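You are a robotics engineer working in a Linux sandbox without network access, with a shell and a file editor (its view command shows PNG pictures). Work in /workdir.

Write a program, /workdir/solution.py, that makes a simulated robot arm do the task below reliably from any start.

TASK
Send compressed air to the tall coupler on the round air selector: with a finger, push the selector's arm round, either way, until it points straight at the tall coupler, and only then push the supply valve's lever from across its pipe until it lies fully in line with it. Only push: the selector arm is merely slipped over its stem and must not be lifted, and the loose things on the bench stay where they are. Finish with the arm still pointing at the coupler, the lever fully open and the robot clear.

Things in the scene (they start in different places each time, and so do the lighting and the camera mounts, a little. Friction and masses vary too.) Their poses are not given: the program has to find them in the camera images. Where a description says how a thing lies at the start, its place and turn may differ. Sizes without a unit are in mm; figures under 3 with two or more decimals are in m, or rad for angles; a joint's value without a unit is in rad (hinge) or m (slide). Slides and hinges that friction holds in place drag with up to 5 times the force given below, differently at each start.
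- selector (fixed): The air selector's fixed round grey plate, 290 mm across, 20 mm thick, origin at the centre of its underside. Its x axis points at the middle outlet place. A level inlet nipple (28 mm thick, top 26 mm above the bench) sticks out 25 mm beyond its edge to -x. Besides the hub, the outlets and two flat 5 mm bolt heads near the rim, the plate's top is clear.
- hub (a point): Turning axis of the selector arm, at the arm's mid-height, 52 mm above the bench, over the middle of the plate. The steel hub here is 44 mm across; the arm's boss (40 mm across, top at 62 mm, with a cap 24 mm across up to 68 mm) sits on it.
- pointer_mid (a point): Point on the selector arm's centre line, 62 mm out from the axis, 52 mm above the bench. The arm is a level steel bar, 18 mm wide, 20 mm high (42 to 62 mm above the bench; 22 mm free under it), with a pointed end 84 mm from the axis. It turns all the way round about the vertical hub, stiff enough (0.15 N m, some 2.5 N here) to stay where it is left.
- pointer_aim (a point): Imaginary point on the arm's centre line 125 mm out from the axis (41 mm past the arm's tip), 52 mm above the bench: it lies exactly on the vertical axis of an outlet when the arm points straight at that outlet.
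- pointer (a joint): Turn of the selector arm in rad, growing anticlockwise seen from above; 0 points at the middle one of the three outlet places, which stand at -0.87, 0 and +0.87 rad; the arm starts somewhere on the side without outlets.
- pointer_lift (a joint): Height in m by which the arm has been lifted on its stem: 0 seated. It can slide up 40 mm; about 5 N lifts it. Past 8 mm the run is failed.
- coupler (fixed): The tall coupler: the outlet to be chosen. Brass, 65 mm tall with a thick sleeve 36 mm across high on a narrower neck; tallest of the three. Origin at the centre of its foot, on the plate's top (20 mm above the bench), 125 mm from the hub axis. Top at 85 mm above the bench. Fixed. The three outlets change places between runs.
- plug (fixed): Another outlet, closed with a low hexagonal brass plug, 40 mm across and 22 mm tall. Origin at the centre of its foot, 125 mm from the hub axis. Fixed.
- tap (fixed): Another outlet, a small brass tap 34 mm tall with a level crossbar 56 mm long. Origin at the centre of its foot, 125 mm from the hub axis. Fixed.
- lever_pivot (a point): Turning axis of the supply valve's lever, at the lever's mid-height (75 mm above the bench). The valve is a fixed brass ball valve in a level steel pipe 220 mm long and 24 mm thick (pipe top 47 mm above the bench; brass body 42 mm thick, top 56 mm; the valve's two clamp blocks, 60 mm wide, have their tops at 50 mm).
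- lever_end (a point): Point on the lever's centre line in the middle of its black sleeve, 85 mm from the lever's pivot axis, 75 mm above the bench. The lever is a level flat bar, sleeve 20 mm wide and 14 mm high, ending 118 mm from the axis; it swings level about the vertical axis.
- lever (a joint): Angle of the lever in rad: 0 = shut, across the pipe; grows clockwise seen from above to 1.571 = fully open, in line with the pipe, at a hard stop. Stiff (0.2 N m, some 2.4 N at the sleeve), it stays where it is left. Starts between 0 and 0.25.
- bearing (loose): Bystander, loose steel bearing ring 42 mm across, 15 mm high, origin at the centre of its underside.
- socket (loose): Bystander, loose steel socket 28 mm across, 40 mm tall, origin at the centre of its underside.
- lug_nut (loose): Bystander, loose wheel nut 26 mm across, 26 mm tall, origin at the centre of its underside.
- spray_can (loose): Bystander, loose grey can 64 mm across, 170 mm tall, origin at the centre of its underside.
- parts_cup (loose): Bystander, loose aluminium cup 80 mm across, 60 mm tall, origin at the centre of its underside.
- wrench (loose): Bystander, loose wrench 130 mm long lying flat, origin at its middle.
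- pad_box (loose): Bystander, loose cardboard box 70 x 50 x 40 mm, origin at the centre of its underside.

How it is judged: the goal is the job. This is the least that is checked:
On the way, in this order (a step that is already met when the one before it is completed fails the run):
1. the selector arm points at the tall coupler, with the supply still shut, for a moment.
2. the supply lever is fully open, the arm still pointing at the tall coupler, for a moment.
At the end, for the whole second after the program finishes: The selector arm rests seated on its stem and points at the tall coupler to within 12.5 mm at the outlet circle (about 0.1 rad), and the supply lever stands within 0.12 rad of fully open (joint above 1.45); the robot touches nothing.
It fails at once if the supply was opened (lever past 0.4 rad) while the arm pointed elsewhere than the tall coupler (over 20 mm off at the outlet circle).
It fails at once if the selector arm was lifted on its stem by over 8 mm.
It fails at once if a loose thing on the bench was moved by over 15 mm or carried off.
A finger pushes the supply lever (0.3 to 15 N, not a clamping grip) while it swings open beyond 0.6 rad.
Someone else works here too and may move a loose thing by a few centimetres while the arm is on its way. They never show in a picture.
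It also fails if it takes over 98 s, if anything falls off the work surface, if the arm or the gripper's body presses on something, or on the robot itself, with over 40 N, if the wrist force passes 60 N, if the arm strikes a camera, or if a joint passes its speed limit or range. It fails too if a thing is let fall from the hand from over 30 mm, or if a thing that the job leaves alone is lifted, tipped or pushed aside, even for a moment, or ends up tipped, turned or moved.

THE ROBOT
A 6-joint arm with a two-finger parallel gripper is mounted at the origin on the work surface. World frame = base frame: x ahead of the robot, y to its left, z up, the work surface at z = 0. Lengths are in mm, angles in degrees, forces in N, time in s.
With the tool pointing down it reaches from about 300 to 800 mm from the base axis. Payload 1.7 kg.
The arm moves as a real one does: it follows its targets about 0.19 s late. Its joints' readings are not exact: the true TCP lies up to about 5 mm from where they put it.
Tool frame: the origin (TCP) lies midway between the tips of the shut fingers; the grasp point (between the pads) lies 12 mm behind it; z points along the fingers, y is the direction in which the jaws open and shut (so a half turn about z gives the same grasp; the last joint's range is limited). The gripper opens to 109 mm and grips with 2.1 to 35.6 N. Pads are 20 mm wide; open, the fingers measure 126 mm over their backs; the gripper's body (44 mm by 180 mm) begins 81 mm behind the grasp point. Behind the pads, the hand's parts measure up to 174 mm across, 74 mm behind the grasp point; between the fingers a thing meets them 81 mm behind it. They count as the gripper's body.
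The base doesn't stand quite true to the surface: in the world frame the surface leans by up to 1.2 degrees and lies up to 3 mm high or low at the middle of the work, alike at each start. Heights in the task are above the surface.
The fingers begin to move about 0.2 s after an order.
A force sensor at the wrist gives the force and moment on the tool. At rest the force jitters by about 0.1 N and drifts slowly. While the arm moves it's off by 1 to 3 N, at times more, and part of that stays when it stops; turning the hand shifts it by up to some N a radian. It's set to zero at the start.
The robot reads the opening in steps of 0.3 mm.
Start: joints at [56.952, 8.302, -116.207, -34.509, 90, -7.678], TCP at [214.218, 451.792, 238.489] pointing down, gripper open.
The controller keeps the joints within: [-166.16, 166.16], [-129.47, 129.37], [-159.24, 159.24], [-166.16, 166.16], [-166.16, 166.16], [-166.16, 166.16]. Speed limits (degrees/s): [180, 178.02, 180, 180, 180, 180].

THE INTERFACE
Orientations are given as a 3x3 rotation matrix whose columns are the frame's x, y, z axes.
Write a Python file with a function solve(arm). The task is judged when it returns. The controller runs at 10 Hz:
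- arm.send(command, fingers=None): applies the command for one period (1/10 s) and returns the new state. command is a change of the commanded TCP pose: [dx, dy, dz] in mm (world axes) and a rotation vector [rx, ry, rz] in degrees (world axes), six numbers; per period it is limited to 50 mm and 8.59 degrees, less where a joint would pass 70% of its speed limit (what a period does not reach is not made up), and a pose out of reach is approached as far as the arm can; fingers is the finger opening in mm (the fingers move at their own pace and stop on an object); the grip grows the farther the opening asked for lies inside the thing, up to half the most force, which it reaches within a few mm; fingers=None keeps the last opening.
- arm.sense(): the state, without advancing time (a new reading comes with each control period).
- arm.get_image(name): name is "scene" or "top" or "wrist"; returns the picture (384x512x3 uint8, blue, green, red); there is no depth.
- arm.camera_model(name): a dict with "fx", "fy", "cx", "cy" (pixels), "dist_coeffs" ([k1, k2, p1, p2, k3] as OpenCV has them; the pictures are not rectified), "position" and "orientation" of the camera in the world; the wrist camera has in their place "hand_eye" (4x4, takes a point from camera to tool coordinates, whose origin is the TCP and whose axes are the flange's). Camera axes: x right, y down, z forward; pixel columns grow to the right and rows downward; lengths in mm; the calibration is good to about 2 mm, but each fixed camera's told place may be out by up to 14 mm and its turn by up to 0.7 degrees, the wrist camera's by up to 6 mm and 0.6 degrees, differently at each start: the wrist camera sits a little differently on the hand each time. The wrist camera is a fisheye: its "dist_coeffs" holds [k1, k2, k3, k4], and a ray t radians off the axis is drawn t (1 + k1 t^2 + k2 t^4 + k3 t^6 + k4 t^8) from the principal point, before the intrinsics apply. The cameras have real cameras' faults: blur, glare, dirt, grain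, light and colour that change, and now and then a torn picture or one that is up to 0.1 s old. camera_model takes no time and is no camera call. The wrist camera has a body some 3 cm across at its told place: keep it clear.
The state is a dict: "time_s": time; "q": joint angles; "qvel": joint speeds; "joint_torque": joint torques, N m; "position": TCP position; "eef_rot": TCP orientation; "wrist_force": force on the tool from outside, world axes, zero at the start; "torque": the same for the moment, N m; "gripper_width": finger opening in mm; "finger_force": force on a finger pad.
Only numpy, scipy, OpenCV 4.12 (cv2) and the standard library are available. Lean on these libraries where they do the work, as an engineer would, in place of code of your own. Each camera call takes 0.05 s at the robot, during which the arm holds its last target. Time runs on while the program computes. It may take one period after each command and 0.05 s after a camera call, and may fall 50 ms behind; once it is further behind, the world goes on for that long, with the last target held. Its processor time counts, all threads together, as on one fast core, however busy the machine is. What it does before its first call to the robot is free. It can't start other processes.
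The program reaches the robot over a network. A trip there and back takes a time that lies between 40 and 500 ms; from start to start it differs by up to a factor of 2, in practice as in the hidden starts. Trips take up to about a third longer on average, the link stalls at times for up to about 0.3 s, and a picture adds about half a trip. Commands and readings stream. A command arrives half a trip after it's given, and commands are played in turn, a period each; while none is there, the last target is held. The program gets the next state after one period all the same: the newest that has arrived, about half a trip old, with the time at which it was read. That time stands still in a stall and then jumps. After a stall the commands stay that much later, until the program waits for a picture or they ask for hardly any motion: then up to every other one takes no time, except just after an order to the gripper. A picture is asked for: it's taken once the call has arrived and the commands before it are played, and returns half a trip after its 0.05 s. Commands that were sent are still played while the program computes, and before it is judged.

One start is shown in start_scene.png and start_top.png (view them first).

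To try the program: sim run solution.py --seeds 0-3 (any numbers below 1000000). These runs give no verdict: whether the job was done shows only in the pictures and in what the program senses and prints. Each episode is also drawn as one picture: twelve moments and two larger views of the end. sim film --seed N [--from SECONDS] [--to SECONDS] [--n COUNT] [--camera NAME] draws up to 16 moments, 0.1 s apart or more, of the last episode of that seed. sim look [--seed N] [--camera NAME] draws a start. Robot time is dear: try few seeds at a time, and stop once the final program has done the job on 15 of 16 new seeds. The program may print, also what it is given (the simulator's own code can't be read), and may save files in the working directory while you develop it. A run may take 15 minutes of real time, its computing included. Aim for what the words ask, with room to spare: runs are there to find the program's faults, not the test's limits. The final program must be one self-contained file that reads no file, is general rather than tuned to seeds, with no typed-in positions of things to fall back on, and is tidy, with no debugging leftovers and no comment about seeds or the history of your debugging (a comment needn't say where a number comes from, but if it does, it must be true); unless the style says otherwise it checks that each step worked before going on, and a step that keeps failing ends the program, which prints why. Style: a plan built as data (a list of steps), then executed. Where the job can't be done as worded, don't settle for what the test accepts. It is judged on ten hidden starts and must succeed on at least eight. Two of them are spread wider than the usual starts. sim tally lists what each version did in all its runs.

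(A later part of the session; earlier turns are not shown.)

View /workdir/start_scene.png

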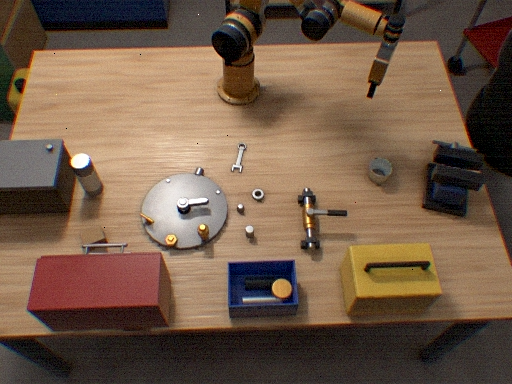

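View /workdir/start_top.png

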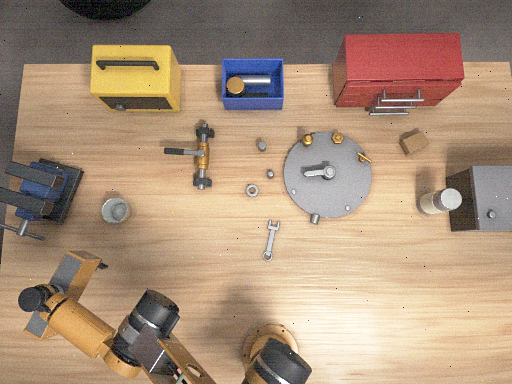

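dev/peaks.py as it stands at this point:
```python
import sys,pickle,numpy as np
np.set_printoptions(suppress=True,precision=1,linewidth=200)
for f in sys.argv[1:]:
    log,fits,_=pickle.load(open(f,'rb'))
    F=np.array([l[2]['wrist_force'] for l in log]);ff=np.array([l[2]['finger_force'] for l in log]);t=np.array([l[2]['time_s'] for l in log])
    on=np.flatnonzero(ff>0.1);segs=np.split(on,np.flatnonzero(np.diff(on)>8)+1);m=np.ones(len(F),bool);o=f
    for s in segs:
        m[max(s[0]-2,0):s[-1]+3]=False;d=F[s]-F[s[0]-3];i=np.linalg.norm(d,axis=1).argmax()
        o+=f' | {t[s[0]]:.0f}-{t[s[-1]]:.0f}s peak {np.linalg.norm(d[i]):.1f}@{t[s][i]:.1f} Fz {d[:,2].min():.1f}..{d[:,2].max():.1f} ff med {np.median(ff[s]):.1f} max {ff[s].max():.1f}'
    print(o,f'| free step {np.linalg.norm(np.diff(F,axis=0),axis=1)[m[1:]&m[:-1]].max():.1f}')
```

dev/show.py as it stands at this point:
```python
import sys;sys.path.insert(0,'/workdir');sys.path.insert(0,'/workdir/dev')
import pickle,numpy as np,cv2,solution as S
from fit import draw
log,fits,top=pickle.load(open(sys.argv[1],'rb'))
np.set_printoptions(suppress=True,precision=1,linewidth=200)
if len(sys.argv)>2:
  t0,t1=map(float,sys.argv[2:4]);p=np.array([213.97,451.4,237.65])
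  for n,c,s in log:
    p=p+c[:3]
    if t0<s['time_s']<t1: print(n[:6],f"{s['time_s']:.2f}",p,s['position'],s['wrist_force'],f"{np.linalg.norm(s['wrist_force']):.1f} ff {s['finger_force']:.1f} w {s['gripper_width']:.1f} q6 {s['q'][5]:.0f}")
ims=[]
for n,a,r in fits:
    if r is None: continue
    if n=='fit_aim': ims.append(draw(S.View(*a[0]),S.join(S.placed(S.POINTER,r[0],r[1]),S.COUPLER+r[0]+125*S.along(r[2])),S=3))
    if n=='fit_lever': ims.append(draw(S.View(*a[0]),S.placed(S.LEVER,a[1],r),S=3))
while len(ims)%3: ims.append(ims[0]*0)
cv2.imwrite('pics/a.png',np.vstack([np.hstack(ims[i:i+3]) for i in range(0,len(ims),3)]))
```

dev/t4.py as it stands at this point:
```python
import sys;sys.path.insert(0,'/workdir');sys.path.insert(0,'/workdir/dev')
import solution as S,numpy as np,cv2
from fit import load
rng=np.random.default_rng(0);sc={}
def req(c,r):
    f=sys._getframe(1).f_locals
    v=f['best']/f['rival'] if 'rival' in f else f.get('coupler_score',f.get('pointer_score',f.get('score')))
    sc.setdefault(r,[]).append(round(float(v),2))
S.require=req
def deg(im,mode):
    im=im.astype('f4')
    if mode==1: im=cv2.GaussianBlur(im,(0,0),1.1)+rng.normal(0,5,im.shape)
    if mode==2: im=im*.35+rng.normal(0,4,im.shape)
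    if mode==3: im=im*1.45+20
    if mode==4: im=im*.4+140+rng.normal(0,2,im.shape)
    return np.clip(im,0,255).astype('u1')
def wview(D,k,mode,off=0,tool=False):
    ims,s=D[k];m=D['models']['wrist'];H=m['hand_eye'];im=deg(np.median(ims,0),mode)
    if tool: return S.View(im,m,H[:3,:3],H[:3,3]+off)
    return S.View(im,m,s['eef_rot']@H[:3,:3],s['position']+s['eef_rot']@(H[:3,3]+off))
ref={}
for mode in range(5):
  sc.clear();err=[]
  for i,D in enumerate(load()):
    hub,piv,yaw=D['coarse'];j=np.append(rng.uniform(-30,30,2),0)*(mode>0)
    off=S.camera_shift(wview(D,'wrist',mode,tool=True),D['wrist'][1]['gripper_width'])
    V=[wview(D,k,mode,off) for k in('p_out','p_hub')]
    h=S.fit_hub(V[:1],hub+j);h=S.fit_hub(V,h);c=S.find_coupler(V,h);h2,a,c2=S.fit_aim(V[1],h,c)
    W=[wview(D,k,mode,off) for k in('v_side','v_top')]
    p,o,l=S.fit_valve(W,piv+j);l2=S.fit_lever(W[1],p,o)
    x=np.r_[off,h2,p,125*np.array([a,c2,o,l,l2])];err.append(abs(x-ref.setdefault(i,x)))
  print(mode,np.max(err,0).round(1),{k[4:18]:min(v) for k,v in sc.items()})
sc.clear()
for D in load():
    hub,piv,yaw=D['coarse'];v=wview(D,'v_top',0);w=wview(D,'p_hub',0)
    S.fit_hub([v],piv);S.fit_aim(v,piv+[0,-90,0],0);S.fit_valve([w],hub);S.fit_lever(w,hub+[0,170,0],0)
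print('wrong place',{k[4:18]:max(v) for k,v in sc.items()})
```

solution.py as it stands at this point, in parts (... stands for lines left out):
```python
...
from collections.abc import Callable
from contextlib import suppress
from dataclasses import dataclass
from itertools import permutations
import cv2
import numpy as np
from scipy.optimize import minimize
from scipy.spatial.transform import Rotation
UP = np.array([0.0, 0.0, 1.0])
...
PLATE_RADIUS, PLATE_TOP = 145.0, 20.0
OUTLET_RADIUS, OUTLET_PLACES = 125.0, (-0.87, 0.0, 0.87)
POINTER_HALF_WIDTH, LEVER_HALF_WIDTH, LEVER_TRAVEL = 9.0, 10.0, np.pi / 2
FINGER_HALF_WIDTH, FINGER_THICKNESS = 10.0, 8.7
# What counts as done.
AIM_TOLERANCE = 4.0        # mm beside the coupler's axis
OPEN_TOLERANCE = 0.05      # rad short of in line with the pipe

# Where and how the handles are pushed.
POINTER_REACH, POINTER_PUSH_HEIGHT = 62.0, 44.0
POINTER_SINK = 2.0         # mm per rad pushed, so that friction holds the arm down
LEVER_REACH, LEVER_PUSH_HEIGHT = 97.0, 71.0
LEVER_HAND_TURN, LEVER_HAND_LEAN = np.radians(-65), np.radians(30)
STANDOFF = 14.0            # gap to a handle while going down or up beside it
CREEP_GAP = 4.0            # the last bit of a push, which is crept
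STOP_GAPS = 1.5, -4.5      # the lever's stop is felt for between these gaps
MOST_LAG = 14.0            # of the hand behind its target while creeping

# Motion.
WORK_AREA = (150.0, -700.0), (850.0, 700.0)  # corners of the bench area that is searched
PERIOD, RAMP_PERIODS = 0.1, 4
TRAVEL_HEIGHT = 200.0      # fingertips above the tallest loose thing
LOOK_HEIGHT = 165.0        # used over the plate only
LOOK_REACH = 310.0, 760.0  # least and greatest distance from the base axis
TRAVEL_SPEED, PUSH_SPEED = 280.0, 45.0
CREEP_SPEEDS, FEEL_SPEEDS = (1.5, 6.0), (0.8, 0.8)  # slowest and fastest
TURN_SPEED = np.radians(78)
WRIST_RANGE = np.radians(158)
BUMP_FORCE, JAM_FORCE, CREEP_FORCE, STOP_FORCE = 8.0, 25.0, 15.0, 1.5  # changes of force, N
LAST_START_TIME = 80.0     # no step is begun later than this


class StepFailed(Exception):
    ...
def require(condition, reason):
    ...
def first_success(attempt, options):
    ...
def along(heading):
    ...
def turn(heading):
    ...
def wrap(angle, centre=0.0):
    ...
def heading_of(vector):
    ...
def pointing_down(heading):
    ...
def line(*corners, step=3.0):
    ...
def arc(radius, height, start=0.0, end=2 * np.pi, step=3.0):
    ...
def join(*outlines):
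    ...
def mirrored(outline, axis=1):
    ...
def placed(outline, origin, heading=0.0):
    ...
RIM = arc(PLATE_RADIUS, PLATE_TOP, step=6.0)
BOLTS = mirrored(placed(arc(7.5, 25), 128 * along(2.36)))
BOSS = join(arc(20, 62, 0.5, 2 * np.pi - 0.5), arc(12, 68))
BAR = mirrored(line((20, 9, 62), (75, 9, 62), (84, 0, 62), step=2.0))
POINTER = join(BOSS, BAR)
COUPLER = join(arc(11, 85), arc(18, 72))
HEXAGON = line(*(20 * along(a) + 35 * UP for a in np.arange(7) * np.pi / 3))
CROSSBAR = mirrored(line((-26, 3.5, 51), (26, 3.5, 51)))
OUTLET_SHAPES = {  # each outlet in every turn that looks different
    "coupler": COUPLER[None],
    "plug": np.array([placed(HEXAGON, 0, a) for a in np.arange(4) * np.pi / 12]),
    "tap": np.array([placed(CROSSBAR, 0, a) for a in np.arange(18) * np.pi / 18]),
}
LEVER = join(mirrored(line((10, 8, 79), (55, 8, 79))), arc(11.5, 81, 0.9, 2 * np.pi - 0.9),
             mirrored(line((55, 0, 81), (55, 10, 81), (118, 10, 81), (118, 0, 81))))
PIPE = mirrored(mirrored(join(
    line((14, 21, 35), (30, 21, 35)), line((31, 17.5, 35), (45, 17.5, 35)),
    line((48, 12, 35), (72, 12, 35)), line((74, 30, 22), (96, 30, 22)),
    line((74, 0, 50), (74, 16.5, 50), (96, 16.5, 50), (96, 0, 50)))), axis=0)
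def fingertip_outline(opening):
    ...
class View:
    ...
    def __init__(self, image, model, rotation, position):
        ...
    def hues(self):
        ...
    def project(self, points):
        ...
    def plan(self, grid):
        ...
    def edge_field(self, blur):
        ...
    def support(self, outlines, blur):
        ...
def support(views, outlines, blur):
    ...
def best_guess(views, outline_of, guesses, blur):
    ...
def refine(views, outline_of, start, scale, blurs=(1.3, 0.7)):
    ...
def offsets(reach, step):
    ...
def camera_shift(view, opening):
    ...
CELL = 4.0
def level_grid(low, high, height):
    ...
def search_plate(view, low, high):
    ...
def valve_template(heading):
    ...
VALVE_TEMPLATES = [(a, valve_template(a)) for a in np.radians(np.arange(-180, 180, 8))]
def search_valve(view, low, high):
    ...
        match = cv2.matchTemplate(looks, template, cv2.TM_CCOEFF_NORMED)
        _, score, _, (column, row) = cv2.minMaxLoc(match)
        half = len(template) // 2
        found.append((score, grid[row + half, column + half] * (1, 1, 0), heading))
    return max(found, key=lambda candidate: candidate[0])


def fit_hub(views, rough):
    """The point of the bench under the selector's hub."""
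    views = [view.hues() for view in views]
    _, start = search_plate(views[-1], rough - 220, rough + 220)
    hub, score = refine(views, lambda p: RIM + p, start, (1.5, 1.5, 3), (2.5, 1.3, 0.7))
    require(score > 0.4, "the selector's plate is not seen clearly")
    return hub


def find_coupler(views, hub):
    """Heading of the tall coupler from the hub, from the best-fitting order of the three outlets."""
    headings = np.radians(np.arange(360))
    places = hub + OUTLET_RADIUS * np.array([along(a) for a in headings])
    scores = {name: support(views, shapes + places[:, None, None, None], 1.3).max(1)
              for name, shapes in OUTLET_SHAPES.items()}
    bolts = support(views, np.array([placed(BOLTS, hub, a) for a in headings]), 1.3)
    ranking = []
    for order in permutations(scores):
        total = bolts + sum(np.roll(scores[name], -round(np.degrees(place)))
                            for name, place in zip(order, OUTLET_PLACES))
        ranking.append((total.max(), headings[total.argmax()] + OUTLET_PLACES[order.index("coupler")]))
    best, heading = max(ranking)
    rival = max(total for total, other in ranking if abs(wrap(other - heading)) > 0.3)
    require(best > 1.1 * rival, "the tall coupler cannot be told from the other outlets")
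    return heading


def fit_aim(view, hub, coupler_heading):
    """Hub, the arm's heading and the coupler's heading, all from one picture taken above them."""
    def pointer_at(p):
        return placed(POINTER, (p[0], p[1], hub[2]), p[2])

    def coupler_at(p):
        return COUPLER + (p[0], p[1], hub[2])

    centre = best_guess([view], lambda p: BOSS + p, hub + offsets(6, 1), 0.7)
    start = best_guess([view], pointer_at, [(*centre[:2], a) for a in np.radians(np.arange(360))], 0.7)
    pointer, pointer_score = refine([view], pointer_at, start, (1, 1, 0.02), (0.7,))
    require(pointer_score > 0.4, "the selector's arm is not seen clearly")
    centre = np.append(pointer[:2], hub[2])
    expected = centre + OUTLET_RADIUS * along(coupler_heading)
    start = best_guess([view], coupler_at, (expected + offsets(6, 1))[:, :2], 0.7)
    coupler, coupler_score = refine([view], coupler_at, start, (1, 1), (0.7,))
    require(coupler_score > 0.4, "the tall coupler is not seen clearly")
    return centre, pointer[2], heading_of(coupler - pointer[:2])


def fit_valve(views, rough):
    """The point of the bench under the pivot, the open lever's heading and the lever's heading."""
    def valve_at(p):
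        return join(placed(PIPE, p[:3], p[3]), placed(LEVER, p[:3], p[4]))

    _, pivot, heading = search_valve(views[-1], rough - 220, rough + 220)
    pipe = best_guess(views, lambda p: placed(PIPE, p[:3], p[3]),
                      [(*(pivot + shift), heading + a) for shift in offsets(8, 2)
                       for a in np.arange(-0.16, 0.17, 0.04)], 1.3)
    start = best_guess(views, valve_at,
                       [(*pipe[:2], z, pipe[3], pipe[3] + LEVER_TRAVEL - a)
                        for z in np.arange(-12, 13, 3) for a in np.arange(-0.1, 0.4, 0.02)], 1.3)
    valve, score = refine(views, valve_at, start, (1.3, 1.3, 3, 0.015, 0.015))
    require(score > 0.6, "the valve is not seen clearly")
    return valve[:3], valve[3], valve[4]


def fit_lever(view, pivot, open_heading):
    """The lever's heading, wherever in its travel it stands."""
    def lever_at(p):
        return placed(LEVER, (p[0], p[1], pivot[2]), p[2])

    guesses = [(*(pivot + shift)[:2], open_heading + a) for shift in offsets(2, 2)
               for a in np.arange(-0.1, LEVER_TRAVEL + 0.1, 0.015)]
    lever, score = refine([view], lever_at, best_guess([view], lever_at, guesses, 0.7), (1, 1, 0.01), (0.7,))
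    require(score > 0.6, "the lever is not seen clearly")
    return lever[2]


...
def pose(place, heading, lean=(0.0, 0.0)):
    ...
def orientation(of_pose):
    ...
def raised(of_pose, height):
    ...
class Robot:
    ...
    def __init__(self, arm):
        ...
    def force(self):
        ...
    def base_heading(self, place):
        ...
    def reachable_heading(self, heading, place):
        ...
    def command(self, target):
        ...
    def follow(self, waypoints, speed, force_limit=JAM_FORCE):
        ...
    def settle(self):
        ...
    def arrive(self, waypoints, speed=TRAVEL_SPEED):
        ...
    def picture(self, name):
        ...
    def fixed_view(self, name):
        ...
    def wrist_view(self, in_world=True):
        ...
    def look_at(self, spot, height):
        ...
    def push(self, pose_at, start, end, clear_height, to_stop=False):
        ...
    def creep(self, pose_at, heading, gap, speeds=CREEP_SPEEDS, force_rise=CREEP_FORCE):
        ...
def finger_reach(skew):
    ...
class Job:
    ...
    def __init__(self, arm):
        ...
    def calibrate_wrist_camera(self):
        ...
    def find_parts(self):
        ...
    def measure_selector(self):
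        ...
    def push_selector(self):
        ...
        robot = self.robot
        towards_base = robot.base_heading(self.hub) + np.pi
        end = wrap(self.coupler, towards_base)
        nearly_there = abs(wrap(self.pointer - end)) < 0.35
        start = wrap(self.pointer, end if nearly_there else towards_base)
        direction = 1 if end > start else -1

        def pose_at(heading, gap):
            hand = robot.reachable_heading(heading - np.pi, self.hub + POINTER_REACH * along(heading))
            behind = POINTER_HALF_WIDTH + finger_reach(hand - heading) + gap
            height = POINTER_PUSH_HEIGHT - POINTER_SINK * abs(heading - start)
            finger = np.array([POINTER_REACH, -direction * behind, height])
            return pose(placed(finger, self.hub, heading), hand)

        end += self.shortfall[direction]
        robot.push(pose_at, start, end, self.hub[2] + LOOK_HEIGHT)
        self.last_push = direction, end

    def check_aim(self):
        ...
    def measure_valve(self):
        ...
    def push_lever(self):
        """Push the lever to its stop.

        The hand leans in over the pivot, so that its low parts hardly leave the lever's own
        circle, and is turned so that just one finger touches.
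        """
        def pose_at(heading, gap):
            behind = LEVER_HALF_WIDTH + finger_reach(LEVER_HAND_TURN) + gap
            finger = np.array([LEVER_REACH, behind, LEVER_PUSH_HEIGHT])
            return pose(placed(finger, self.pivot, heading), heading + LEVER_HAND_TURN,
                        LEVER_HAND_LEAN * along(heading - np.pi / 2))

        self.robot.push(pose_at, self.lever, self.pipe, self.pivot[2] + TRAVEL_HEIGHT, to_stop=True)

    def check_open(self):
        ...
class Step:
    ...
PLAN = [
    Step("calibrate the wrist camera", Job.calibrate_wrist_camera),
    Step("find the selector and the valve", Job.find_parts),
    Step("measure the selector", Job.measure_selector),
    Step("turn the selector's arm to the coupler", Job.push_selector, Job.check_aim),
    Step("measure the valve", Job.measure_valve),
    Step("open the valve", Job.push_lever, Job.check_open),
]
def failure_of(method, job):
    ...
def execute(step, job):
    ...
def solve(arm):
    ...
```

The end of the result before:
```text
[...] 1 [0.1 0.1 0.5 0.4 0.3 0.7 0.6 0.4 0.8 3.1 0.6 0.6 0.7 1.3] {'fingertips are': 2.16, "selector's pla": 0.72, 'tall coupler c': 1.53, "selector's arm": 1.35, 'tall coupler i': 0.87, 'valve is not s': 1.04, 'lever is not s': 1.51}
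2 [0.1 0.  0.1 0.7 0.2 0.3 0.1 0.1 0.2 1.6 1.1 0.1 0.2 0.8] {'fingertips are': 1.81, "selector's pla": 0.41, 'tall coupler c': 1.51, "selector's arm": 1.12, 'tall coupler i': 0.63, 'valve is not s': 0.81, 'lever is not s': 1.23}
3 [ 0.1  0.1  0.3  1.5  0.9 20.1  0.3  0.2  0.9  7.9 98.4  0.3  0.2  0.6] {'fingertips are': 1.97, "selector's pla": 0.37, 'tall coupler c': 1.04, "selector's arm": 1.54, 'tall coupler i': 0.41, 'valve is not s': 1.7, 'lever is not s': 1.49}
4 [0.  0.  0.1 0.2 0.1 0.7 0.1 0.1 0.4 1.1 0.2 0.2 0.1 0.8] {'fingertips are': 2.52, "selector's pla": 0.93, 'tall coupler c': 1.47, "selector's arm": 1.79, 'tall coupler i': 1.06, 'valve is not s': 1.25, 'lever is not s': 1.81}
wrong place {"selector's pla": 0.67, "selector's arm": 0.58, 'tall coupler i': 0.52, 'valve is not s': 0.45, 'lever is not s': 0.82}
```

```bash
cd /workdir; python3 - <<'E'
s=open('solution.py').read()
def rep(a,b):
    global s
    assert a in s,a
    s=s.replace(a,b)
a=s.index("def fit_hub");b=s.index("def find_coupler")
s=s[:a]+'''def fit_hub(views, rough):
    """The point of the bench under the selector's hub, from the plate's rim.

    The rim's shadow misleads a fit by brightness, so that is only the second choice.
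    """
    def fit_rim(views):
        _, start = search_plate(views[-1], rough - 220, rough + 220)
        hub, score = refine(views, lambda p: RIM + p, start, (1.5, 1.5, 3), (2.5, 1.3, 0.7))
        require(score > 0.7, "the selector's plate is not seen clearly")
        return hub

    return first_success(fit_rim, ([view.hues() for view in views], views))


'''+s[b:]
rep("pointer_score > 0.4","pointer_score > 0.8");rep("coupler_score > 0.4","coupler_score > 0.55")
rep('score > 0.6, "the valve','score > 0.7, "the valve');rep('score > 0.6, "the lever','score > 1.0, "the lever')
rep("97.0, 71.0","96.0, 71.0");rep("np.radians(-65), np.radians(30)","np.radians(-70), np.radians(32)")
rep('''        def pose_at(heading, gap):
            behind = LEVER_HALF_WIDTH + finger_reach(LEVER_HAND_TURN) + gap
            finger = np.array([LEVER_REACH, behind, LEVER_PUSH_HEIGHT])
            return pose(placed(finger, self.pivot, heading), heading + LEVER_HAND_TURN,
''','''        def pose_at(heading, gap):
            hand = self.robot.reachable_heading(heading + LEVER_HAND_TURN, self.pivot)
            behind = LEVER_HALF_WIDTH + finger_reach(hand - heading) + gap
            finger = np.array([LEVER_REACH, behind, LEVER_PUSH_HEIGHT])
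            return pose(placed(finger, self.pivot, heading), hand,
''')
open('solution.py','w').write(s)
t=open('dev/t4.py').read()
t=t.replace("sc.setdefault(r,[])","if not c and 'plate' in r and f['views'][0].image.dtype!='u1': raise S.StepFailed(r)\n    sc.setdefault(r,[])")
open('dev/t4.py','w').write(t)
E
python3 dev/t4.py; rm data/r_*; cat solution.py dev/logtail.py > dev/logged.py; for s in 19 28-29 35; do sim run dev/logged.py --seeds $s; done; python3 dev/peaks.py data/r_*
```

```text
0 [0. 0. 0. 0. 0. 0. 0. 0. 0. 0. 0. 0. 0. 0.] {'fingertips are': 2.67, "selector's pla": 1.12, 'tall coupler c': 1.47, "selector's arm": 2.19, 'tall coupler i': 1.48, 'valve is not s': 1.63, 'lever is not s': 2.36}
1 [0.1 0.1 0.5 0.4 0.3 0.7 0.6 0.4 0.8 3.1 0.6 0.6 0.7 1.3] {'fingertips are': 2.16, "selector's pla": 0.72, 'tall coupler c': 1.53, "selector's arm": 1.35, 'tall coupler i': 0.87, 'valve is not s': 1.04, 'lever is not s': 1.51}
2 [0.1 0.  0.1 1.4 0.9 7.  0.1 0.1 0.2 1.7 1.3 0.1 0.2 0.8] {'fingertips are': 1.81, "selector's pla": 0.39, 'tall coupler c': 1.11, "selector's arm": 1.04, 'tall coupler i': 0.63, 'valve is not s': 0.81, 'lever is not s': 1.23}
3 [ 0.1  0.1  0.3  1.1  0.7 20.1  0.3  0.2  0.9  7.9 98.4  0.3  0.2  0.6] {'fingertips are': 1.97, "selector's pla": 0.52, 'tall coupler c': 1.04, "selector's arm": 1.54, 'tall coupler i': 0.41, 'valve is not s': 1.7, 'lever is not s': 1.49}
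4 [0.  0.  0.1 0.2 0.1 0.7 0.1 0.1 0.4 1.1 0.2 0.2 0.1 0.8] {'fingertips are': 2.52, "selector's pla": 0.93, 'tall coupler c': 1.47, "selector's arm": 1.79, 'tall coupler i': 1.06, 'valve is not s': 1.25, 'lever is not s': 1.81}
wrong place {"selector's pla": 0.81, "selector's arm": 0.58, 'tall coupler i': 0.52, 'valve is not s': 0.45, 'lever is not s': 0.82}
seed 19: ran (50.58 s, 1.2 s of it while the program computed)
  peaks (forces smoothed over 0.04 s; joint_speed as a share of its limit): {'wrist_N': 8.49, 'joint_speed': 0.42}
  printed:
     0.0 s: calibrate the wrist camera
        camera_shift [[1.1, 4.3, -2.8]]
     0.8 s: find the selector and the valve
     2.6 s: measure the selector
        fit_hub [[543.0, -128.5, -7.4]]
        fit_hub [[543.6, -129.0, -5.5]]
        find_coupler [6.664]
        fit_aim [[541.4, -130.8, -5.5], 3.552, 0.399]
     9.8 s: turn the selector's arm to the coupler
        fit_aim [[542.1, -130.6, -5.5], 0.373, 0.397]
      the arm points -2.9 mm beside the coupler
    26.2 s: measure the valve
        fit_valve [[554.6, 355.5, 3.4], 0.181, 1.651]
    32.9 s: open the valve
        fit_lever [0.195]
      the lever stands +0.013 rad from the pipe's line
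    Done: the arm points at the tall coupler and the supply is open.
    /workdir/data/r_92186179.pkl q [ -28.   -1. -130.  -95.   79.  -51.] [ 57.  66. -82. -28. 120. 143.]
seed 19 drawn, picture: /workdir/pics/film_16_19.png
1 run
seed 28: ran (45.79 s, 1.19 s of it while the program computed)
  peaks (forces smoothed over 0.04 s; joint_speed as a share of its limit): {'wrist_N': 33.44, 'joint_speed': 0.41}
  printed:
     0.0 s: calibrate the wrist camera
        camera_shift [[-2.8, 3.6, -5.4]]
     0.7 s: find the selector and the valve
     2.4 s: measure the selector
        fit_hub [[489.1, 163.1, -3.3]]
        fit_hub [[489.7, 163.9, -0.5]]
        find_coupler [6.856]
        fit_aim [[487.3, 162.4, -0.5], 1.918, 0.583]
     8.5 s: turn the selector's arm to the coupler
        fit_aim [[487.8, 162.4, -0.5], 0.555, 0.585]
      the arm points -3.7 mm beside the coupler
    23.6 s: measure the valve
        fit_valve [[513.7, -119.3, -3.5], 0.707, 2.148]
    28.8 s: open the valve
        fit_lever [0.722]
      the lever stands +0.014 rad from the pipe's line
    Done: the arm points at the tall coupler and the supply is open.
    /workdir/data/r_92186539.pkl q [ -25.   -9. -143. -107.   90.  -82.] [  57.   52. -105.   -5.  122.  161.]
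seed 29: ran (54.78 s, 1.07 s of it while the program computed)
  peaks (forces smoothed over 0.04 s; joint_speed as a share of its limit): {'wrist_N': 17.07, 'joint_speed': 0.42}
  printed:
     0.0 s: calibrate the wrist camera
        camera_shift [[3.6, 0.3, 0.3]]
     0.8 s: find the selector and the valve
     2.6 s: measure the selector
        fit_hub [[512.0, 285.4, 0.0]]
        fit_hub [[513.5, 286.4, 0.8]]
        find_coupler [6.874]
        fit_aim [[512.3, 285.3, 0.8], 2.848, 0.597]
     9.2 s: turn the selector's arm to the coupler
        fit_aim [[512.8, 284.6, 0.8], 0.622, 0.6]
      the arm points +2.7 mm beside the coupler
    24.9 s: measure the valve
        fit_valve [[395.9, -346.9, -10.2], -0.483, 1.018]
    31.5 s: open the valve
        fit_lever [-0.49]
      the lever stands -0.007 rad from the pipe's line
    Done: the arm points at the tall coupler and the supply is open.
    /workdir/data/r_92186589.pkl q [ -54.   -2. -137. -121.   90.  -54.] [ 57.  62. -87. -31. 122. 161.]
seed 28 drawn, picture: /workdir/pics/film_18_28.png
seed 29 drawn, picture: /workdir/pics/film_18_29.png
2 run
seed 35: ran (51.33 s, 1.15 s of it while the program computed)
  peaks (forces smoothed over 0.04 s; joint_speed as a share of its limit): {'wrist_N': 11.52, 'joint_speed': 0.42}
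  printed:
     0.0 s: calibrate the wrist camera
        camera_shift [[3.8, -0.2, -6.8]]
     0.6 s: find the selector and the valve
     2.1 s: measure the selector
        fit_hub [[449.4, -297.3, -10.8]]
        fit_hub [[450.1, -296.6, -9.9]]
        find_coupler [0.541]
        fit_aim [[448.1, -299.2, -9.9], 3.143, 0.552]
     9.3 s: turn the selector's arm to the coupler
        fit_aim [[448.6, -298.8, -9.9], 0.55, 0.549]
      the arm points +0.2 mm beside the coupler
    25.2 s: measure the valve
        fit_valve [[610.1, 187.2, 0.7], 0.569, 1.94]
    31.3 s: open the valve
        fit_lever [0.574]
      the lever stands +0.005 rad from the pipe's line
    Done: the arm points at the tall coupler and the supply is open.
    /workdir/data/r_92186975.pkl q [ -48.  -12. -140.  -99.   90.  -48.] [ 57.  64. -94. -30. 122. 115.]
seed 35 drawn, picture: /workdir/pics/film_19_35.png
1 run
data/r_92186179.pkl | 14-21s peak 6.3@21.1 Fz -4.2..3.7 ff med 2.1 max 2.6 | 37-45s peak 8.6@37.1 Fz -1.9..5.0 ff med 2.7 max 3.8 | free step 2.1
data/r_92186539.pkl | 13-19s peak 14.4@12.9 Fz -0.7..10.4 ff med 4.6 max 5.8 | 33-41s peak 35.1@40.4 Fz -3.2..16.2 ff med 2.6 max 11.4 | free step 2.6
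data/r_92186589.pkl | 13-20s peak 20.0@16.5 Fz -3.5..13.3 ff med 5.5 max 6.4 | 36-48s peak 13.5@36.8 Fz -7.6..7.4 ff med 5.1 max 6.4 | free step 2.9
data/r_92186975.pkl | 13-20s peak 12.4@16.2 Fz -4.2..8.3 ff med 3.8 max 4.2 | 35-46s peak 11.6@45.3 Fz -5.8..5.3 ff med 2.9 max 3.8 | free step 1.8
```

```bash
cd /workdir; python3 dev/show.py data/r_92186589.pkl 42 49| cut -c1-130 | awk 'NR%3==0'; echo;  python3 dev/show.py data/r_92186539.pkl 36 41.2| cut -c1-130; sim film --seed 28 --from 32 --to 41 --n 6 --camera wrist
```

View /workdir/pics/a.png

```text
creep 42.21 [ 487.9 -378.1   60.8] [ 492.3 -370.8   60.7] [ 7.   1.2 -6.4] 9.5 ff 5.2 w 0.5 q6 53
creep 42.51 [ 487.8 -378.3   60.8] [ 492.1 -371.1   60.7] [ 7.2  0.9 -6.5] 9.7 ff 5.2 w 0.5 q6 53
creep 42.81 [ 487.7 -378.5   60.8] [ 492.1 -371.3   60.7] [ 7.5  0.9 -6.5] 10.0 ff 5.2 w 0.5 q6 53
creep 43.12 [ 487.6 -378.7   60.8] [ 492.  -371.6   60.7] [ 7.6  0.7 -6.3] 9.9 ff 5.2 w 0.5 q6 53
creep 43.41 [ 487.5 -378.9   60.8] [ 491.9 -371.8   60.7] [ 7.6  0.7 -6.6] 10.1 ff 5.2 w 0.5 q6 53
creep 43.72 [ 487.4 -379.1   60.8] [ 491.8 -371.9   60.7] [ 8.2  0.5 -6.8] 10.7 ff 5.2 w 0.5 q6 53
creep 44.01 [ 487.3 -379.3   60.8] [ 491.7 -372.    60.7] [ 8.7  0.4 -6.7] 11.0 ff 5.2 w 0.5 q6 53
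creep 44.31 [ 487.2 -379.5   60.8] [ 491.6 -372.4   60.7] [ 7.5  0.6 -6. ] 9.6 ff 5.2 w 0.5 q6 53
creep 44.61 [ 487.  -379.8   60.8] [ 491.5 -372.6   60.7] [ 7.9  0.6 -5.9] 9.9 ff 5.2 w 0.5 q6 53
creep 44.92 [ 486.9 -380.    60.8] [ 491.4 -372.9   60.7] [ 8.1  0.5 -6.1] 10.2 ff 5.2 w 0.5 q6 53
creep 45.22 [ 486.8 -380.2   60.8] [ 491.3 -373.1   60.7] [ 8.2  0.4 -6.2] 10.3 ff 5.2 w 0.5 q6 53
creep 45.51 [ 486.7 -380.4   60.8] [ 491.2 -373.3   60.7] [ 8.4  0.3 -6.1] 10.4 ff 5.2 w 0.5 q6 53
creep 45.82 [ 486.6 -380.6   60.8] [ 491.1 -373.5   60.7] [ 8.6  0.2 -6. ] 10.5 ff 5.2 w 0.5 q6 53
creep 46.11 [ 486.5 -380.8   60.8] [ 491.  -373.7   60.7] [ 8.7  0.2 -6.1] 10.7 ff 5.2 w 0.5 q6 53
creep 46.41 [ 486.4 -381.    60.8] [ 491.  -373.9   60.7] [ 8.8 -0.1 -6.3] 10.8 ff 5.2 w 0.5 q6 53
creep 46.72 [ 486.3 -381.2   60.8] [ 490.9 -374.1   60.7] [ 9.1 -0.1 -6.2] 11.0 ff 5.2 w 0.5 q6 53
creep 47.02 [ 486.1 -381.5   60.8] [ 490.8 -374.3   60.7] [ 9.1  0.1 -6.1] 11.0 ff 5.4 w 0.5 q6 53
creep 47.32 [ 486.  -381.7   60.8] [ 490.8 -374.3   60.7] [ 9.2  0.9 -5.9] 11.0 ff 5.7 w 0.5 q6 53
creep 47.62 [ 485.9 -381.9   60.8] [ 490.8 -374.3   60.7] [ 9.1  1.4 -5.4] 10.7 ff 6.0 w 0.5 q6 53
follow 47.92 [ 487.4 -379.1   60.8] [ 490.8 -374.4   60.7] [ 9.1  2.5 -5.2] 10.8 ff 6.4 w 0.5 q6 53
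follow 48.21 [ 492.8 -368.7   60.8] [ 490.8 -374.4   60.7] [ 9.2  2.5 -5.1] 10.8 ff 6.4 w 0.5 q6 53
follow 48.52 [ 497.3 -360.2   60.8] [ 492.6 -371.8   61.6] [-3.6 -5.6  0.7] 6.7 ff 0.0 w 0.5 q6 54
follow 48.82 [ 497.8 -359.3   80.2] [ 496.9 -361.8   61.7] [-3.5 -5.2  0.1] 6.3 ff 0.0 w 0.5 q6 55

follow 36.09 [569.5 -36.9  67.5] [561.6 -31.4  67.8] [-7.6 -0.4  2.4] 8.0 ff 2.3 w 0.5 q6 7
settle 36.47 [569.5 -36.9  67.5] [568.3 -35.3  67.6] [-7.5 -0.1  2.2] 7.8 ff 2.2 w 0.5 q6 12
settle 36.57 [569.5 -36.9  67.5] [568.5 -35.4  67.6] [-7.3  0.   1.6] 7.5 ff 2.2 w 0.5 q6 12
settle 36.67 [569.5 -36.9  67.5] [568.6 -35.5  67.6] [-7.3  0.1  1.3] 7.4 ff 2.2 w 0.5 q6 12
creep 36.77 [569.8 -37.2  67.5] [568.6 -35.5  67.6] [-7.2  0.1  1.3] 7.3 ff 2.2 w 0.5 q6 12
creep 36.86 [570.1 -37.5  67.5] [568.6 -35.5  67.6] [-7.3  0.2  1.1] 7.4 ff 2.2 w 0.5 q6 12
creep 36.96 [570.3 -37.8  67.5] [568.7 -35.5  67.6] [-7.3  0.2  0.8] 7.4 ff 2.2 w 0.5 q6 13
creep 37.07 [570.6 -38.1  67.5] [568.8 -35.7  67.7] [-7.5  0.2 -0.3] 7.6 ff 2.2 w 0.5 q6 13
creep 37.17 [570.9 -38.4  67.5] [569.  -35.8  67.7] [-7.6 -0.1 -1.5] 7.7 ff 2.2 w 0.5 q6 13
creep 37.27 [571.1 -38.7  67.5] [569.3 -35.9  67.8] [-7.7  0.1 -2.5] 8.1 ff 2.2 w 0.5 q6 13
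creep 37.37 [571.3 -38.9  67.5] [569.6 -36.1  67.9] [-7.4  0.2 -3.4] 8.1 ff 2.2 w 0.5 q6 13
creep 37.46 [571.5 -39.2  67.5] [569.9 -36.2  68.1] [-7.   0.8 -3.9] 8.1 ff 2.3 w 0.5 q6 13
creep 37.57 [571.7 -39.4  67.5] [570.3 -36.3  68.3] [-6.9  0.7 -4.2] 8.1 ff 2.3 w 0.5 q6 13
creep 37.67 [571.9 -39.6  67.5] [570.5 -36.4  68.3] [-7.6 -0.1 -3.2] 8.2 ff 2.2 w 0.5 q6 13
creep 37.76 [572.  -39.7  67.5] [570.7 -36.5  68.3] [-7.9 -0.2 -2.8] 8.3 ff 2.2 w 0.5 q6 13
creep 37.87 [572.1 -39.9  67.5] [571.  -36.6  68.3] [-8.  -0.2 -2.2] 8.3 ff 2.2 w 0.5 q6 13
creep 37.97 [572.2 -40.   67.5] [571.2 -36.7  68.3] [-8.  -0.3 -2. ] 8.2 ff 2.2 w 0.5 q6 13
creep 38.07 [572.3 -40.1  67.5] [571.4 -36.8  68.3] [-9.  -0.3 -1.5] 9.2 ff 2.5 w 0.5 q6 13
creep 38.17 [572.4 -40.3  67.5] [571.4 -36.8  68.2] [-10.2  -0.2  -0.3] 10.2 ff 3.0 w 0.5 q6 13
creep 38.27 [572.5 -40.4  67.5] [571.4 -36.8  68.2] [-11.3   0.    0.5] 11.3 ff 3.4 w 0.5 q6 12
creep 38.37 [572.6 -40.5  67.5] [571.5 -36.8  68.2] [-12.6   0.1   1.5] 12.6 ff 3.9 w 0.5 q6 12
creep 38.47 [572.7 -40.6  67.5] [571.5 -36.8  68.1] [-13.6   0.4   2.2] 13.7 ff 4.3 w 0.5 q6 12
creep 38.57 [572.8 -40.7  67.5] [571.6 -36.8  68.1] [-14.6   0.7   3.1] 15.0 ff 4.7 w 0.5 q6 12
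creep 38.67 [572.9 -40.8  67.5] [571.6 -36.8  68.1] [-15.8   0.7   4.1] 16.3 ff 5.1 w 0.5 q6 12
creep 38.76 [573.  -40.9  67.5] [571.6 -36.8  68.1] [-16.6   1.    4.6] 17.3 ff 5.5 w 0.5 q6 12
creep 38.87 [573.1 -41.1  67.5] [571.7 -36.8  68. ] [-17.7   1.1   5.5] 18.6 ff 5.9 w 0.5 q6 12
creep 38.96 [573.2 -41.2  67.5] [571.7 -36.8  68. ] [-18.7   1.2   6.3] 19.7 ff 6.3 w 0.5 q6 12
creep 39.07 [573.3 -41.3  67.5] [571.7 -36.8  68. ] [-20.    1.4   7.3] 21.3 ff 6.8 w 0.5 q6 12
creep 39.17 [573.4 -41.4  67.5] [571.8 -36.8  67.9] [-20.9   1.7   7.9] 22.4 ff 7.2 w 0.5 q6 12
creep 39.26 [573.5 -41.5  67.5] [571.8 -36.8  67.9] [-21.9   1.5   8.6] 23.6 ff 7.5 w 0.5 q6 12
creep 39.37 [573.6 -41.6  67.5] [571.8 -36.8  67.9] [-22.6   1.7   8.9] 24.4 ff 7.7 w 0.5 q6 12
creep 39.46 [573.7 -41.7  67.5] [571.9 -36.8  67.9] [-23.8   2.6   9.7] 25.8 ff 8.4 w 0.5 q6 12
creep 39.56 [573.8 -41.9  67.5] [571.9 -36.8  67.8] [-24.7   2.9  10.5] 27.0 ff 8.9 w 0.5 q6 12
creep 39.67 [573.9 -42.   67.5] [571.9 -36.8  67.8] [-25.9   3.1  11.3] 28.5 ff 9.4 w 0.5 q6 12
creep 39.76 [574.  -42.1  67.5] [571.9 -36.8  67.8] [-27.    3.3  12.3] 29.8 ff 9.8 w 0.5 q6 12
creep 39.87 [574.  -42.1  67.5] [572.  -36.8  67.8] [-28.2   3.8  13.1] 31.3 ff 10.3 w 0.5 q6 12
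creep 39.97 [574.1 -42.2  67.5] [572.  -36.8  67.8] [-29.1   4.2  13.7] 32.4 ff 10.7 w 0.5 q6 12
follow 40.07 [573.4 -41.4  67.5] [572.  -36.8  67.8] [-30.    4.2  14.6] 33.6 ff 11.1 w 0.5 q6 12
follow 40.17 [572.  -39.8  67.5] [572.  -36.8  67.7] [-30.7   4.4  15.2] 34.5 ff 11.4 w 0.5 q6 12
follow 40.27 [569.9 -37.3  67.5] [572.  -36.8  67.7] [-30.9   4.4  15. ] 34.6 ff 11.4 w 0.5 q6 12
follow 40.36 [567.2 -34.1  67.5] [572.  -36.8  67.7] [-30.9   4.4  15.2] 34.7 ff 11.4 w 0.5 q6 12
follow 40.47 [565.1 -31.7  67.5] [571.9 -36.8  67.8] [-26.1   3.6  12.9] 29.3 ff 9.6 w 0.5 q6 12
follow 40.57 [563.7 -30.1  67.5] [571.2 -36.7  68.3] [-4.6  0.1 -1.8] 4.9 ff 1.3 w 0.5 q6 12
follow 40.67 [563.  -29.3  67.5] [570.5 -35.3  69.9] [-1.6 -0.9 -0.2] 1.9 ff 0.0 w 0.5 q6 13
follow 40.77 [563.  -29.3  74. ] [567.7 -32.8  69.4] [-2.  -0.9 -0.4] 2.2 ff 0.0 w 0.5 q6 13
follow 40.87 [563.  -29.3  86.9] [565.5 -30.7  68.8] [-1.5 -0.7 -0.3] 1.7 ff 0.0 w 0.5 q6 13
follow 40.97 [563.  -29.3 106.2] [563.7 -29.4  68. ] [-1.9 -0.6 -1.3] 2.3 ff 0.0 w 0.5 q6 13
follow 41.07 [563.  -29.3 132. ] [563.  -28.9  72.3] [-1.9 -0.3 -1.4] 2.3 ff 0.0 w 0.5 q6 13
follow 41.16 [563.  -29.3 157.8] [563.  -28.8  82.1] [-2.6 -0.7 -0.9] 2.9 ff 0.0 w 0.5 q6 13
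picture: /workdir/pics/part_0_28.png
```

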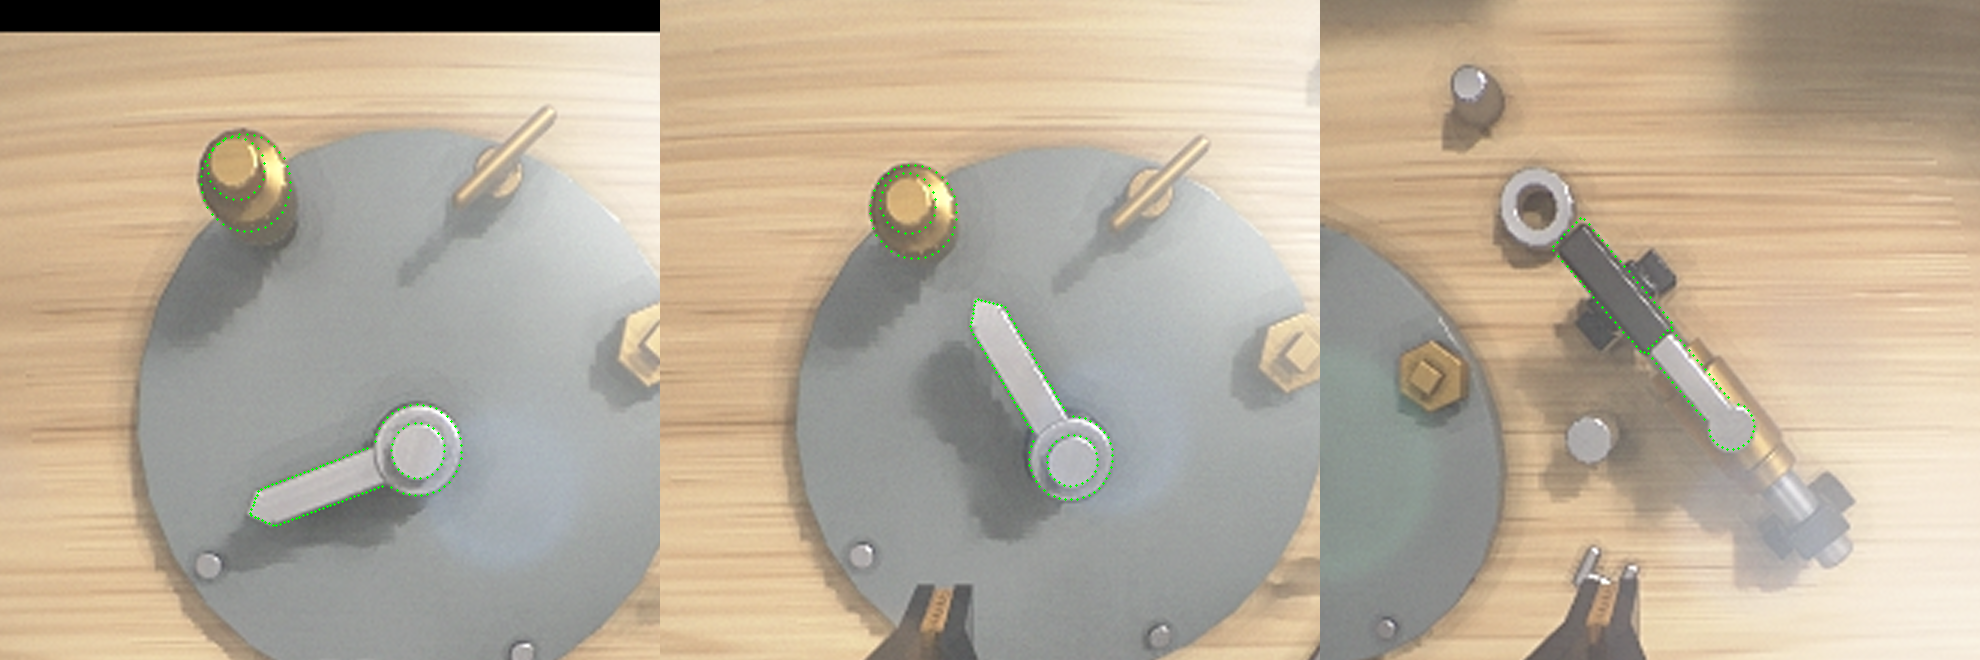

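```bash
cd /workdir; sed -i 's/^CREEP_GAP = 4.0 /CREEP_GAP = 6.0 /; s/^STOP_GAPS = 1.5, -4.5/STOP_GAPS = 4.0, -4.5/; s/(1.5, 6.0), (0.8, 0.8)/(1.5, 6.0), (1.1, 1.1)/' solution.py; sed -n 1,75p solution.py; sed -n '/^# -* robot/,/^# -* job/p' solution.py; awk 'length>110' solution.py; wc -l solution.py
```

```text
"""Turn the air selector's arm to the tall coupler, then open the supply valve.

The fixed cameras give the rough places of the selector and the valve. The wrist
camera, calibrated against the fingertips, gives their exact poses by fitting
outlines of the parts to the edges in its pictures. Both handles are pushed round
with the shut fingers, and each push is checked by another look.

Lengths are in mm and angles in rad; a "heading" is an angle about world z.
"""
from collections.abc import Callable
from contextlib import suppress
from dataclasses import dataclass
from itertools import permutations

import cv2
import numpy as np
from scipy.optimize import minimize
from scipy.spatial.transform import Rotation

UP = np.array([0.0, 0.0, 1.0])

# The parts; heights are above the bench.
PLATE_RADIUS, PLATE_TOP = 145.0, 20.0
OUTLET_RADIUS, OUTLET_PLACES = 125.0, (-0.87, 0.0, 0.87)
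POINTER_HALF_WIDTH, LEVER_HALF_WIDTH, LEVER_TRAVEL = 9.0, 10.0, np.pi / 2
FINGER_HALF_WIDTH, FINGER_THICKNESS = 10.0, 8.7

# What counts as done.
AIM_TOLERANCE = 4.0        # mm beside the coupler's axis
OPEN_TOLERANCE = 0.05      # rad short of in line with the pipe

# Where and how the handles are pushed.
POINTER_REACH, POINTER_PUSH_HEIGHT = 62.0, 44.0
POINTER_SINK = 2.0         # mm per rad pushed, so that friction holds the arm down
LEVER_REACH, LEVER_PUSH_HEIGHT = 96.0, 71.0
LEVER_HAND_TURN, LEVER_HAND_LEAN = np.radians(-70), np.radians(32)
STANDOFF = 14.0            # gap to a handle while going down or up beside it
CREEP_GAP = 6.0            # the last bit of a push, which is crept
STOP_GAPS = 4.0, -4.5      # the lever's stop is felt for between these gaps
MOST_LAG = 14.0            # of the hand behind its target while creeping

# Motion.
WORK_AREA = (150.0, -700.0), (850.0, 700.0)  # corners of the bench area that is searched
PERIOD, RAMP_PERIODS = 0.1, 4
TRAVEL_HEIGHT = 200.0      # fingertips above the tallest loose thing
LOOK_HEIGHT = 165.0        # used over the plate only
LOOK_REACH = 310.0, 760.0  # least and greatest distance from the base axis
TRAVEL_SPEED, PUSH_SPEED = 280.0, 45.0
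CREEP_SPEEDS, FEEL_SPEEDS = (1.5, 6.0), (1.1, 1.1)  # slowest and fastest
TURN_SPEED = np.radians(78)
WRIST_RANGE = np.radians(158)
BUMP_FORCE, JAM_FORCE, CREEP_FORCE, STOP_FORCE = 8.0, 25.0, 15.0, 1.5  # changes of force, N
LAST_START_TIME = 80.0     # no step is begun later than this


class StepFailed(Exception):
    """A step did not have the effect it should have had."""


def require(condition, reason):
    if not condition:
        raise StepFailed(reason)


def first_success(attempt, options):
    """The result of attempt for the first of the options with which it does not fail."""
    for option in options[:-1]:
        with suppress(StepFailed):
            return attempt(option)
    return attempt(options[-1])


# ------------------------------------------------------------------ geometry

def along(heading):
# --------------------------------------------------------------------- robot
# A pose is six numbers: the fingertips' place, the hand's heading (not wrapped, as the
# last joint's range is limited) and its lean, a rotation vector about level axes.

def pose(place, heading, lean=(0.0, 0.0)):
    return np.array([*place, heading, *lean[:2]], float)


def orientation(of_pose):
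    return Rotation.from_rotvec([*of_pose[4:], 0.0]) * Rotation.from_matrix(pointing_down(of_pose[3]))


def raised(of_pose, height):
    return pose((*of_pose[:2], height), of_pose[3], of_pose[4:])


class Robot:
    """Smooth guarded moves with the fingers shut, and calibrated pictures."""

    def __init__(self, arm):
        self.arm = arm
        self.models = {name: arm.camera_model(name) for name in ("top", "scene", "wrist")}
        self.camera_place = self.models["wrist"]["hand_eye"][:3, 3]
        self.state = arm.sense()
        place, base = self.state["position"], np.radians(self.state["q"][0])
        self.sideways_offset = place @ along(base + np.pi / 2)
        self.place, self.orientation = place, Rotation.from_matrix(self.state["eef_rot"])
        self.pose = pose(place, wrap(heading_of(self.state["eef_rot"][:, 0]), base))

    @property
    def force(self):
        return np.asarray(self.state["wrist_force"])

    def base_heading(self, place):
        """The first joint's angle when the hand points down at place."""
        return heading_of(place) - np.arcsin(self.sideways_offset / np.hypot(*place[:2]))

    def reachable_heading(self, heading, place):
        base = self.base_heading(place)
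        return np.clip(heading, base - WRIST_RANGE, base + WRIST_RANGE)

    def command(self, target):
        """Go towards a nearby pose for one period."""
        wanted = orientation(target)
        rotation = (wanted * self.orientation.inv()).as_rotvec(degrees=True)
        self.state = self.arm.send([*(target[:3] - self.place), *rotation], 0.0)
        self.pose, self.place, self.orientation = target, target[:3], wanted

    def follow(self, waypoints, speed, force_limit=JAM_FORCE):
        """Pass through the poses, starting and ending gently; fails if the force changes too much."""
        path = np.array([self.pose, *waypoints])
        legs = np.diff(path, axis=0)
        times = np.cumsum([0, *np.maximum(np.linalg.norm(legs[:, :3], axis=1) / speed,
                                          np.linalg.norm(legs[:, 3:], axis=1) / TURN_SPEED)])
        pace = np.convolve(np.ones(max(1, int(np.ceil(times[-1] / PERIOD)))), np.ones(RAMP_PERIODS))
        force_before = self.force
        for moment in times[-1] * np.cumsum(pace) / pace.sum():
            self.command(np.array([np.interp(moment, times, column) for column in path.T]))
            require(np.linalg.norm(self.force - force_before) < force_limit, "the hand met something")

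    def settle(self):
        """Wait until all commands have been played and the arm stands still."""
        self.arm.get_image("wrist")  # comes back only after the commands before it
        still = 0
        for _ in range(20):
            read_before = self.state["time_s"]
            self.command(self.pose)
            if self.state["time_s"] > read_before:
                still = still + 1 if np.abs(self.state["qvel"]).max() < 1.5 else 0
            if still == 2:
                break

    def arrive(self, waypoints, speed=TRAVEL_SPEED):
        """Move through free space and make sure of having got there."""
        for _ in range(2):
            self.follow(waypoints, speed)
            self.settle()
            place, actual = self.state["position"], Rotation.from_matrix(self.state["eef_rot"])
            if (np.linalg.norm(place - self.place) < 4
                    and (actual * self.orientation.inv()).magnitude() < 0.02):
                return
            self.place, self.orientation = place, actual
            waypoints = [self.pose]
        raise StepFailed("the hand does not get where it is sent")

    def picture(self, name):
        """The median of three pictures, which drops a torn one and some of the grain."""
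        pictures = [self.arm.get_image(name) for _ in range(3)]
        self.state = self.arm.sense()
        return np.sort(pictures, axis=0)[1]

    def fixed_view(self, name):
        model = self.models[name]
        return View(self.picture(name), model, model["orientation"], model["position"])

    def wrist_view(self, in_world=True):
        image, model = self.picture("wrist"), self.models["wrist"]
        rotation, place = model["hand_eye"][:3, :3], self.camera_place
        if in_world:
            hand = self.state["eef_rot"]
            rotation, place = hand @ rotation, self.state["position"] + hand @ place
        return View(image, model, rotation, place)

    def look_at(self, spot, height):
        """A wrist view from straight above spot, with the fingertips at height over it."""
        place = spot - (pointing_down(0.0) @ self.camera_place) * (1, 1, 0) + height * UP
        distance = np.hypot(*place[:2])
        place[:2] *= np.clip(distance, *LOOK_REACH) / distance
        self.arrive([pose(place, 0.0)])
        return self.wrist_view()

    def push(self, pose_at, start, end, clear_height, to_stop=False):
        """Go down beside a handle, push it from heading start to end, back off and rise.

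        pose_at(heading, gap) is the pose with the finger gap mm behind the handle.
        With to_stop, the push ends when the handle's hard stop is felt.
        """
        beside = pose_at(start, STANDOFF)
        sweep = np.linspace(start, end, 2 + int(abs(end - start) / 0.04))
        self.arrive([raised(beside, clear_height), raised(beside, beside[2] + 35)])
        try:
            self.follow([beside], PUSH_SPEED, BUMP_FORCE)
            try:
                self.follow([pose_at(heading, CREEP_GAP) for heading in sweep], PUSH_SPEED)
                self.settle()
                if to_stop:
                    self.creep(pose_at, end, STOP_GAPS[0])
                    self.creep(pose_at, end, STOP_GAPS[1], FEEL_SPEEDS, STOP_FORCE)
                else:
                    self.creep(pose_at, end, 0.0)
            finally:  # let go sideways first: rising in contact could lift the handle
                reached = min(sweep, key=lambda heading: np.linalg.norm(
                    pose_at(heading, 0.0)[:3] - self.state["position"]))
                self.follow([pose_at(reached, STANDOFF)], PUSH_SPEED, np.inf)
        finally:
            self.follow([raised(self.pose, clear_height)], TRAVEL_SPEED, np.inf)

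    def creep(self, pose_at, heading, gap, speeds=CREEP_SPEEDS, force_rise=CREEP_FORCE):
        """Push on slowly until the finger is measured at gap, or the resistance has risen.

        Under load the hand stays some mm behind its target, so the target alone won't do.
        """
        goal = pose_at(heading, gap)
        forward = pose_at(heading, gap - 1) - goal
        force_before = self.force
        while (self.pose - goal) @ forward < MOST_LAG:
            left = (goal[:3] - self.state["position"]) @ forward[:3]
            if left <= 0 or (force_before - self.force) @ forward[:3] > force_rise:
                return
            self.command(self.pose + forward * np.clip(left, *speeds) * PERIOD)


# ----------------------------------------------------------------------- job
703 solution.py
```

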